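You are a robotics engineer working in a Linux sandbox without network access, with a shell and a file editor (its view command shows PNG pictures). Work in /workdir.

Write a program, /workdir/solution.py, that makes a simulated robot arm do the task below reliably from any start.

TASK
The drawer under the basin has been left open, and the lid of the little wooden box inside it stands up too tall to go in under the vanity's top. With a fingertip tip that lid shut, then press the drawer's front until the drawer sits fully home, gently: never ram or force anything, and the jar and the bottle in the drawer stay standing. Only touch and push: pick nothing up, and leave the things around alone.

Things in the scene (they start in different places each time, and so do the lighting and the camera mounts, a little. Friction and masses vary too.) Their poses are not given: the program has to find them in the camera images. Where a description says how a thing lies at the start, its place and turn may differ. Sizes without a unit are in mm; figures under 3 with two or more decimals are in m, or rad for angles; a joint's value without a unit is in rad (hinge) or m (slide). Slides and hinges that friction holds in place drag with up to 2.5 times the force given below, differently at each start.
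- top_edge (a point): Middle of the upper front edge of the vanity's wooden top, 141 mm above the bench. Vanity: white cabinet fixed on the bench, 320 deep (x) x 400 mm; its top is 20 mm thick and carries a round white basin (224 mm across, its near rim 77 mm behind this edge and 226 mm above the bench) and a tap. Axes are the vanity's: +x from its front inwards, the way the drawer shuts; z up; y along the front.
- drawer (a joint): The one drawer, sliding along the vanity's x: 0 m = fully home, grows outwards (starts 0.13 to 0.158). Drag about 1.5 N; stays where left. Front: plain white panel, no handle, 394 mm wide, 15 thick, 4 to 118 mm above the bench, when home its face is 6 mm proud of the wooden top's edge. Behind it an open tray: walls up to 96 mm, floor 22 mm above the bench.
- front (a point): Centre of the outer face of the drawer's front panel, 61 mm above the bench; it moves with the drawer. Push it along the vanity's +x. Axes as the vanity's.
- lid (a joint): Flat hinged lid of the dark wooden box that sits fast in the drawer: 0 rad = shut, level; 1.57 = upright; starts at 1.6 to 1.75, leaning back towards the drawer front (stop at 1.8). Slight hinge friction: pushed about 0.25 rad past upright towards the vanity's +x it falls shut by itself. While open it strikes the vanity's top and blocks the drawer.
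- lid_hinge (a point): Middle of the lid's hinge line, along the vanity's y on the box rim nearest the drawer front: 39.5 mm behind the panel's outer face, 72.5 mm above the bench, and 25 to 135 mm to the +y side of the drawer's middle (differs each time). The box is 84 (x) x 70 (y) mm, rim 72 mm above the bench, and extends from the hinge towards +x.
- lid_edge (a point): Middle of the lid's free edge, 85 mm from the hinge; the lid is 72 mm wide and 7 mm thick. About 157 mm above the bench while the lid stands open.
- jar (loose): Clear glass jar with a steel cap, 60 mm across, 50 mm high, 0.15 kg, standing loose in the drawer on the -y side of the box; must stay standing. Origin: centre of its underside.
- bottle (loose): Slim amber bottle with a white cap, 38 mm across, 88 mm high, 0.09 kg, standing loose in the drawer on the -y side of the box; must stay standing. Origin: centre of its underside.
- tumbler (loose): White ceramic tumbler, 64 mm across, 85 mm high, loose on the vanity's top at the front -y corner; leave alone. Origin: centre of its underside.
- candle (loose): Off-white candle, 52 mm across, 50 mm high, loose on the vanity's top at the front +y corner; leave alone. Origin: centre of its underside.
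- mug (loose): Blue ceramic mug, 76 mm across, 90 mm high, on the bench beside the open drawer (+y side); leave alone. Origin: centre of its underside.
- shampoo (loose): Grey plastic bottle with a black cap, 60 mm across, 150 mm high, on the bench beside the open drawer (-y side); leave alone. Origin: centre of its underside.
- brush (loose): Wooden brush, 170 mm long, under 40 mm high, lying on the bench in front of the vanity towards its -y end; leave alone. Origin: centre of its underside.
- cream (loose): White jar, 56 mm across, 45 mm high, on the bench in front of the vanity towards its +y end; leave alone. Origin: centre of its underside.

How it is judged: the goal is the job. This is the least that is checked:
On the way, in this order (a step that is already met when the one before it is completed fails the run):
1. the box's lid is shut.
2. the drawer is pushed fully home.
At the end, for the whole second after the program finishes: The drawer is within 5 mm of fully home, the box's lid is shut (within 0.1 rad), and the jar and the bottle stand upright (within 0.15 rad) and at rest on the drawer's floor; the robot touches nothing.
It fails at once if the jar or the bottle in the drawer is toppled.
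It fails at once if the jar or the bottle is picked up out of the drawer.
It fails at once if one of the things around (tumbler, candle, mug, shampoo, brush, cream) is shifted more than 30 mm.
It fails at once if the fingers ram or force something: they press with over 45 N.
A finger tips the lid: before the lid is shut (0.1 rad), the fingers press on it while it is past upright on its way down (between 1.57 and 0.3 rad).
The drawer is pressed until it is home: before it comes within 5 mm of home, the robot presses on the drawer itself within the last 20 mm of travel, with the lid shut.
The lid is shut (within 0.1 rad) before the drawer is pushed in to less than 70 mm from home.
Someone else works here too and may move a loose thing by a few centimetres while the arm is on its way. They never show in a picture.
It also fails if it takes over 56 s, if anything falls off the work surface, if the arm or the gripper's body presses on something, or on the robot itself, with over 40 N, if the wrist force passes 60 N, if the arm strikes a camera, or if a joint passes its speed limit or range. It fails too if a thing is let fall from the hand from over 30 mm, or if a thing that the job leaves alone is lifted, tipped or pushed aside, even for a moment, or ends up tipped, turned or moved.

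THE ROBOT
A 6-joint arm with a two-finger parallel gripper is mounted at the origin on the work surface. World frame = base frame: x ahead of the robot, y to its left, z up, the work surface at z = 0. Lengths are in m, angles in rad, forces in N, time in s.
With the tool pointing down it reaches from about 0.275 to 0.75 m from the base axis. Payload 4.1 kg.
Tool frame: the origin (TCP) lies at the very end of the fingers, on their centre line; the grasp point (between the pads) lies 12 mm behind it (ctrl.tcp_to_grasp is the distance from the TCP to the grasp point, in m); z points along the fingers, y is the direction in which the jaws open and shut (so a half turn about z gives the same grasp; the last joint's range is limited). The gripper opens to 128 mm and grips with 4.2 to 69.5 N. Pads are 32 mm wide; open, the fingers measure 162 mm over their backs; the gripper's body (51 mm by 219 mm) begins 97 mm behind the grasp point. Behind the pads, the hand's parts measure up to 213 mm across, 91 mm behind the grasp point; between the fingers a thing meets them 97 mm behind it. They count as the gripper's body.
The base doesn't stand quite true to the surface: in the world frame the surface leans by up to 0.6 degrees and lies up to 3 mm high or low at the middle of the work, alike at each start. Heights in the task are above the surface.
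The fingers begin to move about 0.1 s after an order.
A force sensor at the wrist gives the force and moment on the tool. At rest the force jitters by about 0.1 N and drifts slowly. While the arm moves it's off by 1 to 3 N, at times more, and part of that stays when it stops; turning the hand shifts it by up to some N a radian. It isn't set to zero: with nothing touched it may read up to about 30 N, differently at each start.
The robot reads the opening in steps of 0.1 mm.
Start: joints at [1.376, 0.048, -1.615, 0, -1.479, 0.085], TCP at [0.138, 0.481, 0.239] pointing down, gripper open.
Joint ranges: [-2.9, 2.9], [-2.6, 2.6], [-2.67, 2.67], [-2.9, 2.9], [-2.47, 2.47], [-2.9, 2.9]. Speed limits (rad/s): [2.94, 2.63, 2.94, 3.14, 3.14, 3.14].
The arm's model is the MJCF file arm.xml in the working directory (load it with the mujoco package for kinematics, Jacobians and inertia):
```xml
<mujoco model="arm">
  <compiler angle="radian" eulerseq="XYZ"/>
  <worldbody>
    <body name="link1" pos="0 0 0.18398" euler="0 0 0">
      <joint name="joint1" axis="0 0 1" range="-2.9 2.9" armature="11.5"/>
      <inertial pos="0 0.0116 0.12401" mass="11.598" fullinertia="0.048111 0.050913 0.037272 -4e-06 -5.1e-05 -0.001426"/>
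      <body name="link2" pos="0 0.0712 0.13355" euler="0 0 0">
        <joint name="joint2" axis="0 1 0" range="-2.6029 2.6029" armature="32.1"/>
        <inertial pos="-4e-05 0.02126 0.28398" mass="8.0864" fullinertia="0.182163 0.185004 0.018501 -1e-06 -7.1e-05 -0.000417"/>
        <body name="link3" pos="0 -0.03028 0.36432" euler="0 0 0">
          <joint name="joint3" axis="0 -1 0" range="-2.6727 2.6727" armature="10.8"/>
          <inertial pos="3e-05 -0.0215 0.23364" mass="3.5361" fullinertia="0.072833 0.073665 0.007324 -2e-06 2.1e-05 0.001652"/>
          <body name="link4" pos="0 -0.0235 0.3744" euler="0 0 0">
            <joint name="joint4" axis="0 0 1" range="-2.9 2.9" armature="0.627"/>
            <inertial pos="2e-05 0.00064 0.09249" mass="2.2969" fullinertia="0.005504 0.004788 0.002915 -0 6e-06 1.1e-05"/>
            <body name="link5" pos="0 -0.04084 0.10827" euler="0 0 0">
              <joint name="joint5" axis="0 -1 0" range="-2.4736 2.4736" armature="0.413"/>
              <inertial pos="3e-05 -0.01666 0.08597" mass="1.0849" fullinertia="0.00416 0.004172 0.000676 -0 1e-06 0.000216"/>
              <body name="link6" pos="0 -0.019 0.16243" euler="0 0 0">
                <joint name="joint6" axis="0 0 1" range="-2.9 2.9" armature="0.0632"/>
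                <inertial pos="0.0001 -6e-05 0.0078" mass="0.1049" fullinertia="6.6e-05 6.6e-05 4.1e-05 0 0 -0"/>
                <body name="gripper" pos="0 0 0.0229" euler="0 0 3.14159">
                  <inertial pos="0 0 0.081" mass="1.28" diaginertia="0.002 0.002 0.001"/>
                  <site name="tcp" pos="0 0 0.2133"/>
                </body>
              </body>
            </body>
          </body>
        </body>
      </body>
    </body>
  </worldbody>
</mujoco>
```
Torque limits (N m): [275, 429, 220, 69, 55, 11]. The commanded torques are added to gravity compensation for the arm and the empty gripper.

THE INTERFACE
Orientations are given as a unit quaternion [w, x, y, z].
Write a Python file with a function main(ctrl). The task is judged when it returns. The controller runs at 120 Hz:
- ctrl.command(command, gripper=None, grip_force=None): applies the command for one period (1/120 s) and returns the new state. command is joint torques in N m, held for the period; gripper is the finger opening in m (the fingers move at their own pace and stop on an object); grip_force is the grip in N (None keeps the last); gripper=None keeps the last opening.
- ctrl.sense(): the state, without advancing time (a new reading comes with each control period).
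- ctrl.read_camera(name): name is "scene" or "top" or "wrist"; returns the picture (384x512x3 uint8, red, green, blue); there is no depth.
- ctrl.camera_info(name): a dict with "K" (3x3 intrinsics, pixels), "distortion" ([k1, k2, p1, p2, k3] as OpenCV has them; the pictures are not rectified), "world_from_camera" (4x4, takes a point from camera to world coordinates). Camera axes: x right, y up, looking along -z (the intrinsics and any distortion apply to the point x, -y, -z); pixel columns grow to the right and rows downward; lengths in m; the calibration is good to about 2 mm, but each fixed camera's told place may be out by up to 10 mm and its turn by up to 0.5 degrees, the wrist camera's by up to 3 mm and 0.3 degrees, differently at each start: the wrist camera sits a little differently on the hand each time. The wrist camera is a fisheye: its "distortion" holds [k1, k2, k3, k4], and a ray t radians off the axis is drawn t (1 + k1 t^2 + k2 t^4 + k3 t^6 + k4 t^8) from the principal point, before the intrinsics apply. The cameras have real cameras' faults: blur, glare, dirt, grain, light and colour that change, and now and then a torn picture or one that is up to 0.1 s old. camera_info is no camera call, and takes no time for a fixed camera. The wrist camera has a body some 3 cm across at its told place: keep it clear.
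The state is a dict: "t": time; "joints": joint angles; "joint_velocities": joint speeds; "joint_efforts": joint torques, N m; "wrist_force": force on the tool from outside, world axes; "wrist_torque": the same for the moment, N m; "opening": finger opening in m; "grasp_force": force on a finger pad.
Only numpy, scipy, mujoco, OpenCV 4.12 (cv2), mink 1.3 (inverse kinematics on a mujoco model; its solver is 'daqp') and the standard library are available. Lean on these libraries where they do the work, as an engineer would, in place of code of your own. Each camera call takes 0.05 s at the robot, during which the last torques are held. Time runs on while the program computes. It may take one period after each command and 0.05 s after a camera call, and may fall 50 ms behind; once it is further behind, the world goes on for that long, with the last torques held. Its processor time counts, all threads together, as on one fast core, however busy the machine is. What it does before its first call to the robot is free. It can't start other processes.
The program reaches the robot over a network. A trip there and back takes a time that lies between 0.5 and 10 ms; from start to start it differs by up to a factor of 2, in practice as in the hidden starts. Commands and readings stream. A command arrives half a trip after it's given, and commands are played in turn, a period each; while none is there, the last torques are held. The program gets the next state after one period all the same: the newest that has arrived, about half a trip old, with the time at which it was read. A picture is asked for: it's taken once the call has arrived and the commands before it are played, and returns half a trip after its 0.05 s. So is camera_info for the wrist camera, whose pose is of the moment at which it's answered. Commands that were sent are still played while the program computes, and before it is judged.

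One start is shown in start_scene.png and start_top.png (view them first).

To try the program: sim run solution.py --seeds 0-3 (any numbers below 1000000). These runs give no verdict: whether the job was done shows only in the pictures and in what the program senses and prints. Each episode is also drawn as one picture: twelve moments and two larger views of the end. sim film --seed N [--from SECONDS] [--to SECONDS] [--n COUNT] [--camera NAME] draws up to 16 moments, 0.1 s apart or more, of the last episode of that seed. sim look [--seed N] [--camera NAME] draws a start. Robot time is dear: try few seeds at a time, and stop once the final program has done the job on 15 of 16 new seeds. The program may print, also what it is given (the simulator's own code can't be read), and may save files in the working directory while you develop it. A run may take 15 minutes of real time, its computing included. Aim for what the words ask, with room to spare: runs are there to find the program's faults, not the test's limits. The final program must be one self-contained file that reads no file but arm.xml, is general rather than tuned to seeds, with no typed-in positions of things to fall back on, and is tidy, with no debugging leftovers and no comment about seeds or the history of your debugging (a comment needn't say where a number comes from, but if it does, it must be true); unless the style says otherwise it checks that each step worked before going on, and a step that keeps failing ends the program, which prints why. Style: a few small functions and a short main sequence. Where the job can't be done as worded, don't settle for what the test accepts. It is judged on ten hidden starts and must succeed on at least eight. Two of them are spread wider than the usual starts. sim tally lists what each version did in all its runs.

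View /workdir/start_scene.png

View /workdir/start_top.png

```bash
cd /workdir; ls -la; cat arm.xml; sim --help; sim run --help; sim look --help; sim film --help; nproc; python -V
```

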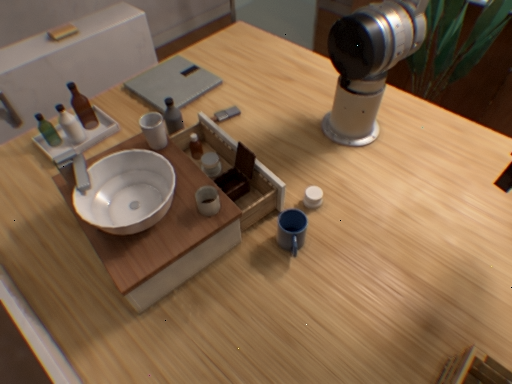

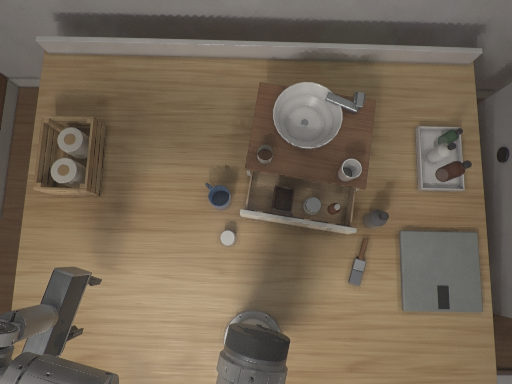

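```text
total 524
drwxr-xr-x  3 agent agent   4096 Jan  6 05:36 .
drwxr-xr-x 23 root  root    4096 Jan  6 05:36 ..
-rw-r--r--  1 agent agent   2093 Jan  1  1970 arm.xml
drwxr-xr-x  2 agent agent   4096 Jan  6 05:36 pics
-rw-r--r--  1 agent agent 274048 Jan  1  1970 start_scene.png
-rw-r--r--  1 agent agent 242789 Jan  1  1970 start_top.png
<mujoco model="arm">
  <compiler angle="radian" eulerseq="XYZ"/>
  <worldbody>
    <body name="link1" pos="0 0 0.18398" euler="0 0 0">
      <joint name="joint1" axis="0 0 1" range="-2.9 2.9" armature="11.5"/>
      <inertial pos="0 0.0116 0.12401" mass="11.598" fullinertia="0.048111 0.050913 0.037272 -4e-06 -5.1e-05 -0.001426"/>
      <body name="link2" pos="0 0.0712 0.13355" euler="0 0 0">
        <joint name="joint2" axis="0 1 0" range="-2.6029 2.6029" armature="32.1"/>
        <inertial pos="-4e-05 0.02126 0.28398" mass="8.0864" fullinertia="0.182163 0.185004 0.018501 -1e-06 -7.1e-05 -0.000417"/>
        <body name="link3" pos="0 -0.03028 0.36432" euler="0 0 0">
          <joint name="joint3" axis="0 -1 0" range="-2.6727 2.6727" armature="10.8"/>
          <inertial pos="3e-05 -0.0215 0.23364" mass="3.5361" fullinertia="0.072833 0.073665 0.007324 -2e-06 2.1e-05 0.001652"/>
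          <body name="link4" pos="0 -0.0235 0.3744" euler="0 0 0">
            <joint name="joint4" axis="0 0 1" range="-2.9 2.9" armature="0.627"/>
            <inertial pos="2e-05 0.00064 0.09249" mass="2.2969" fullinertia="0.005504 0.004788 0.002915 -0 6e-06 1.1e-05"/>
            <body name="link5" pos="0 -0.04084 0.10827" euler="0 0 0">
              <joint name="joint5" axis="0 -1 0" range="-2.4736 2.4736" armature="0.413"/>
              <inertial pos="3e-05 -0.01666 0.08597" mass="1.0849" fullinertia="0.00416 0.004172 0.000676 -0 1e-06 0.000216"/>
              <body name="link6" pos="0 -0.019 0.16243" euler="0 0 0">
                <joint name="joint6" axis="0 0 1" range="-2.9 2.9" armature="0.0632"/>
                <inertial pos="0.0001 -6e-05 0.0078" mass="0.1049" fullinertia="6.6e-05 6.6e-05 4.1e-05 0 0 -0"/>
                <body name="gripper" pos="0 0 0.0229" euler="0 0 3.14159">
                  <inertial pos="0 0 0.081" mass="1.28" diaginertia="0.002 0.002 0.001"/>
                  <site name="tcp" pos="0 0 0.2133"/>
                </body>
              </body>
            </body>
          </body>
        </body>
      </body>
    </body>
  </worldbody>
</mujoco>usage: sim [-h] {run,look,film,tally} ...

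positional arguments:
  {run,look,film,tally}

options:
  -h, --help            show this help message and exit
usage: sim run [-h] [--seeds SEEDS] [--film] program

positional arguments:
  program

options:
  -h, --help     show this help message and exit
  --seeds SEEDS
  --film
usage: sim look [-h] [--seed SEED] [--camera CAMERA]

options:
  -h, --help       show this help message and exit
  --seed SEED
  --camera CAMERA
usage: sim film [-h] [--seed SEED] [--from START] [--to STOP] [--n N]
                [--camera CAMERA]

options:
  -h, --help       show this help message and exit
  --seed SEED
  --from START
  --to STOP
  --n N
  --camera CAMERA
4
Python 3.13.15
```

```bash
cd /workdir; for s in 0 1 2 3; do sim look --seed $s --camera top; done; sim look --seed 0 --camera wrist; sim look --seed 1; ls pics; sim tally
```

```text
picture: /workdir/pics/look_1.png
picture: /workdir/pics/look_2.png
picture: /workdir/pics/look_3.png
picture: /workdir/pics/look_4.png
picture: /workdir/pics/look_5.png
picture: /workdir/pics/look_6.png
look_1.png
look_2.png
look_3.png
look_4.png
look_5.png
look_6.png
no runs yet
```

```bash
cd /workdir; python -c "
import cv2,numpy as np
ims=[cv2.imread(f'pics/look_{i}.png') for i in range(1,7)]
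print([i.shape for i in ims])
ims=[cv2.resize(i,(768,576)) for i in ims]
cv2.imwrite('/tmp/m.png',np.vstack([np.hstack(ims[i:i+2]) for i in (0,2,4)]))"
```

View /tmp/m.png

```text
[(384, 512, 3), (384, 512, 3), (384, 512, 3), (384, 512, 3), (384, 512, 3), (384, 512, 3)]
```

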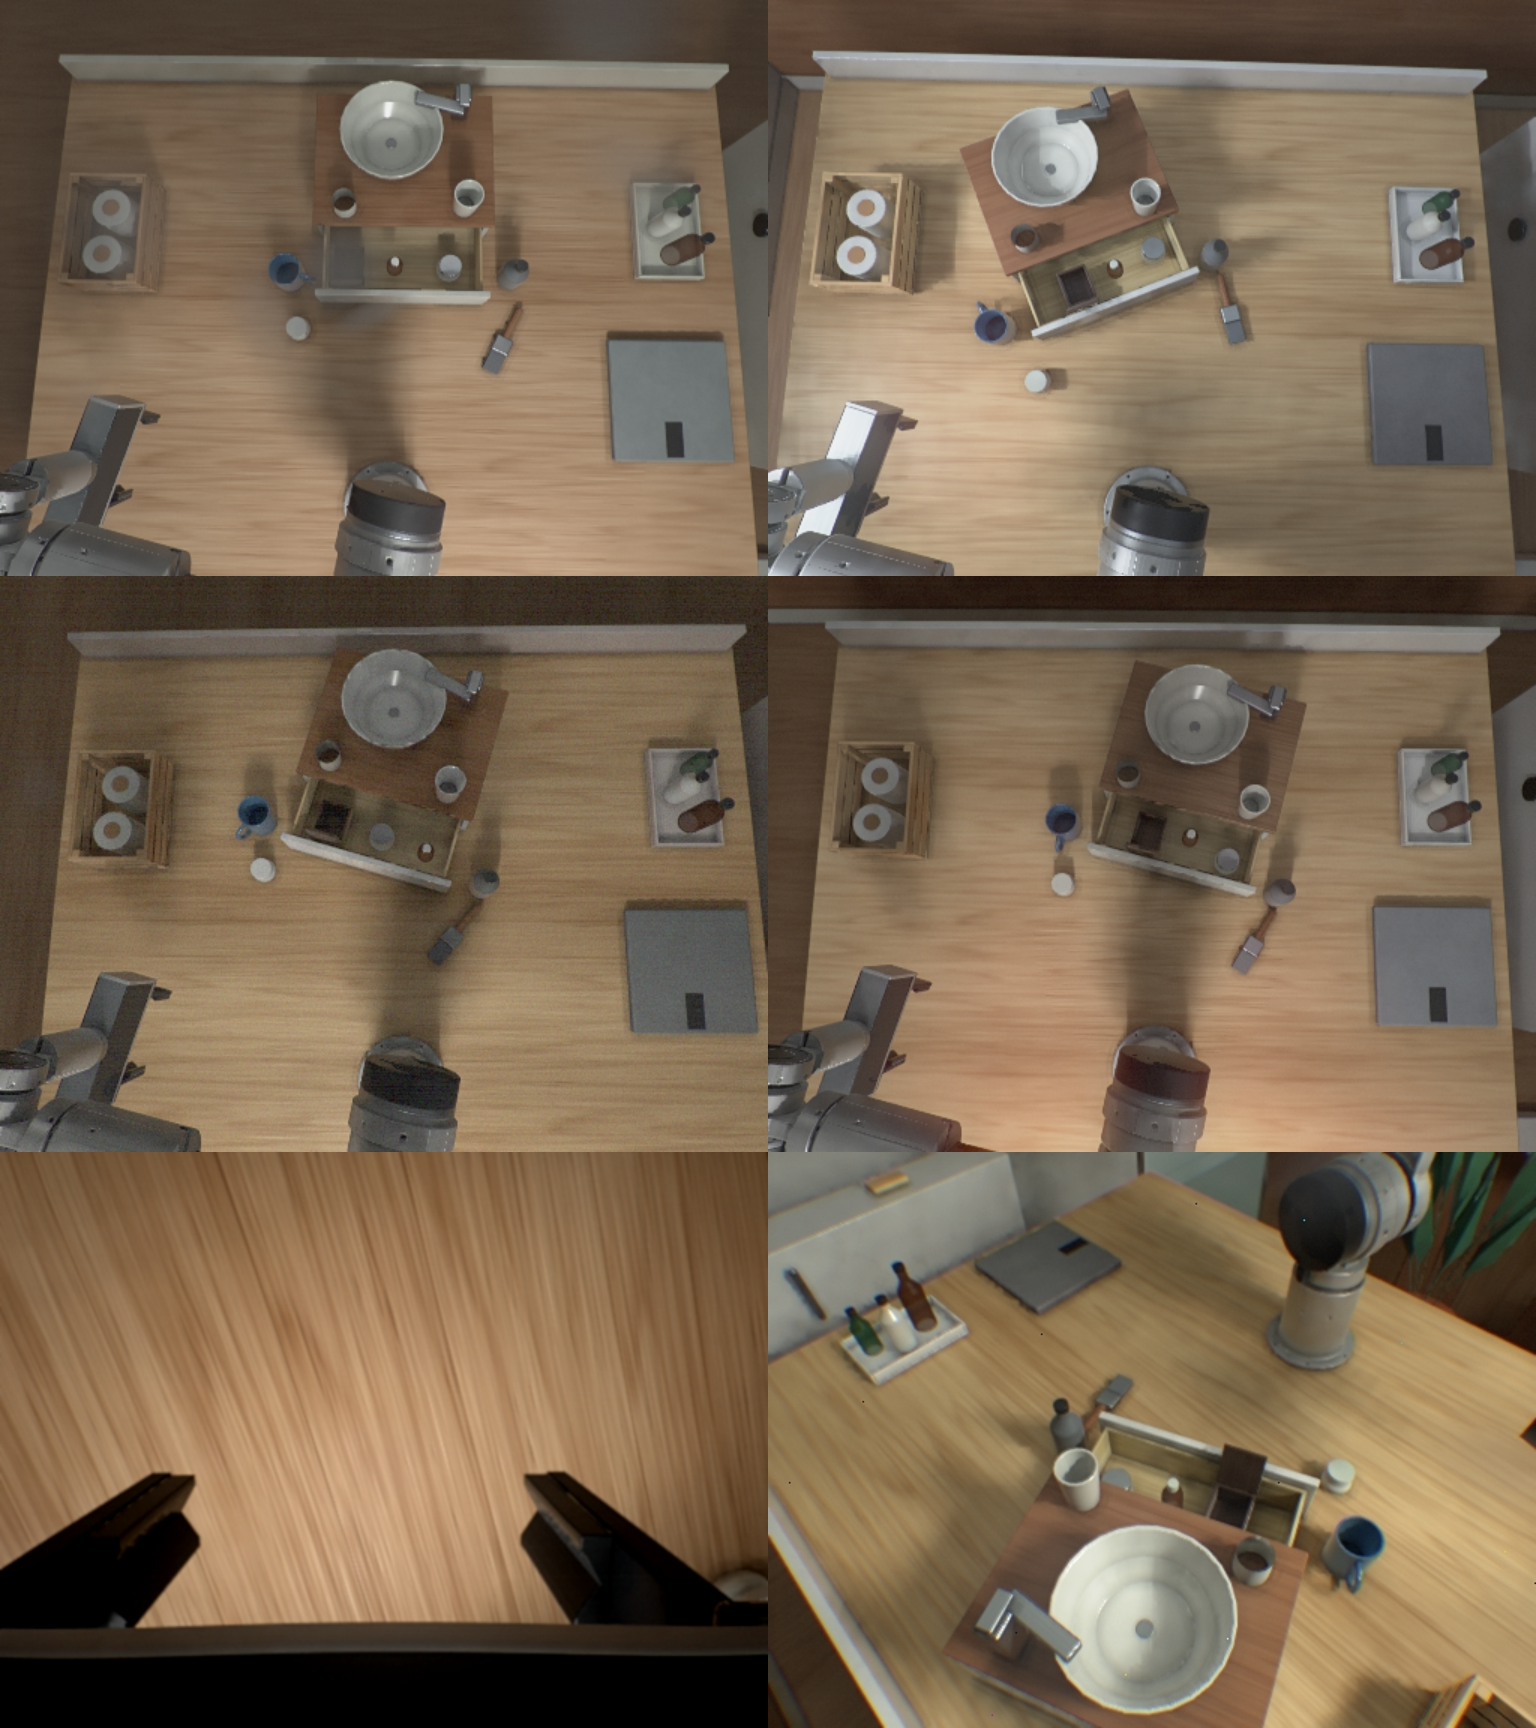

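```bash
cd /workdir; mkdir -p data; cat > grab.py <<'E'
import numpy as np, pickle, time
def main(ctrl):
    d={}
    for n in ("scene","top","wrist"):
        d[n]=([ctrl.read_camera(n) for _ in range(3 if n!="wrist" else 1)],ctrl.camera_info(n))
    d['s']=ctrl.sense()
    pickle.dump(d,open(f'data/g_{int(time.time()*1000)}.pkl','wb'))
    np.set_printoptions(precision=4,suppress=True)
    for n in ("scene","top","wrist"): print(n,d[n][1])
    print(d['s'], [a for a in dir(ctrl) if a[0]!='_'])
E
sim run grab.py --seeds 0-1; ls data pics; sim tally
```

```text
seed 0: ran (1.66 s)
  peaks (forces smoothed over 0.04 s; joint_speed as a share of its limit): {'wrist_N': 0.08, 'joint_speed': 0.0}
  printed:
    scene {'K': array([[345.6907,   0.    , 259.2227],
           [  0.    , 345.2533, 191.7293],
           [  0.    ,   0.    ,   1.    ]]), 'distortion': array([-0.0562,  0.0644,  0.0006,  0.0008, -0.0208]), 'world_from_camera': array([[-0.6644, -0.5936,  0.4541,  0.8931],
           [ 0.7473, -0.5302,  0.4005,  0.3704],
           [ 0.003 ,  0.6055,  0.7959,  0.8308],
           [ 0.    ,  0.    ,  0.    ,  1.    ]])}
    top {'K': array([[370.9653,   0.    , 257.036 ],
           [  0.    , 371.0987, 191.5747],
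           [  0.    ,   0.    ,   1.    ]]), 'distortion': array([ 0.0087, -0.0566, -0.0003,  0.0001,  0.0376]), 'world_from_camera': array([[ 0.0081,  0.9855, -0.1696,  0.279 ],
           [-1.    ,  0.0089,  0.0042,  0.0149],
           [ 0.0056,  0.1696,  0.9855,  1.3477],
           [ 0.    ,  0.    ,  0.    ,  1.    ]])}
    wrist {'K': array([[338.72  ,   0.    , 255.5   ],
           [  0.    , 339.5733, 191.5   ],
           [  0.    ,   0.    ,   1.    ]]), 'distortion': array([ 0.37  ,  1.0895, -2.0858,  0.9109]), 'world_from_camera': array([[ 0.9613,  0.2677,  0.0652,  0.1684],
           [-0.2755,  0.9342,  0.2264,  0.5484],
           [-0.0003, -0.2356,  0.9718,  0.431 ],
           [ 0.    ,  0.    ,  0.    ,  1.    ]])}
    {'t': 0.3583, 'joints': array([ 1.3759,  0.0486, -1.6156,  0.0001, -1.4789,  0.0849]), 'joint_velocities': array([ 0.0008, -0.0001, -0.0019, -0.0011, -0.0005,  0.001 ]), 'joint_efforts': array([  0.1367, -32.5289,  30.2122,  -1.389 ,   0.0152,   0.0111]), 'wrist_force': array([  3.2523,   6.0703, -10.4147]), 'wrist_torque': array([ 0.1647, -0.202 , -0.0665]), 'grasp_force': 0.0, 'opening': 0.128557} ['PlanningError', 'camera_info', 'command', 'read_camera', 'sense', 'tcp_to_grasp']
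seed 1: ran (1.66 s)
  peaks (forces smoothed over 0.04 s; joint_speed as a share of its limit): {'wrist_N': 0.08, 'joint_speed': 0.0}
  printed:
    scene {'K': array([[345.6907,   0.    , 259.2227],
           [  0.    , 345.2533, 191.7293],
           [  0.    ,   0.    ,   1.    ]]), 'distortion': array([-0.0562,  0.0644,  0.0006,  0.0008, -0.0208]), 'world_from_camera': array([[-0.7058, -0.58  ,  0.4067,  0.879 ],
           [ 0.7081, -0.5624,  0.4269,  0.3923],
           [-0.0188,  0.5893,  0.8077,  0.8272],
           [ 0.    ,  0.    ,  0.    ,  1.    ]])}
    top {'K': array([[370.9653,   0.    , 257.036 ],
           [  0.    , 371.0987, 191.5747],
           [  0.    ,   0.    ,   1.    ]]), 'distortion': array([ 0.0087, -0.0566, -0.0003,  0.0001,  0.0376]), 'world_from_camera': array([[ 0.0142,  0.9845, -0.1749,  0.2735],
           [-0.9995,  0.0187,  0.0242,  0.0369],
           [ 0.0271,  0.1744,  0.9843,  1.3263],
           [ 0.    ,  0.    ,  0.    ,  1.    ]])}
    wrist {'K': array([[338.72  ,   0.    , 255.5   ],
           [  0.    , 339.5733, 191.5   ],
           [  0.    ,   0.    ,   1.    ]]), 'distortion': array([ 0.37  ,  1.0895, -2.0858,  0.9109]), 'world_from_camera': array([[ 0.9613,  0.2677,  0.0652,  0.1684],
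           [-0.2755,  0.9342,  0.2264,  0.5484],
           [-0.0003, -0.2356,  0.9718,  0.431 ],
           [ 0.    ,  0.    ,  0.    ,  1.    ]])}
    {'t': 0.3583, 'joints': array([ 1.3759,  0.0486, -1.6156,  0.0001, -1.4789,  0.0849]), 'joint_velocities': array([-0.0002,  0.    , -0.0013,  0.0015,  0.0014,  0.0005]), 'joint_efforts': array([  0.1175, -32.5187,  30.2031,  -1.3774,   0.0155,  -0.0061]), 'wrist_force': array([ 1.0318, -5.9275, -2.6578]), 'wrist_torque': array([-0.0686,  0.0136, -0.057 ]), 'grasp_force': 0.0, 'opening': 0.128557} ['PlanningError', 'camera_info', 'command', 'read_camera', 'sense', 'tcp_to_grasp']
2 run
data:
g_1799214719051.pkl
g_1799214719181.pkl

pics:
look_1.png
look_2.png
look_3.png
look_4.png
look_5.png
look_6.png
version 1, grab.py: 2 runs, on seeds 0-1; peak wrist force 0 N, highest fall 0 mm, largest shift of a thing to be left alone 0 mm
The program as it stands hasn't run.
```

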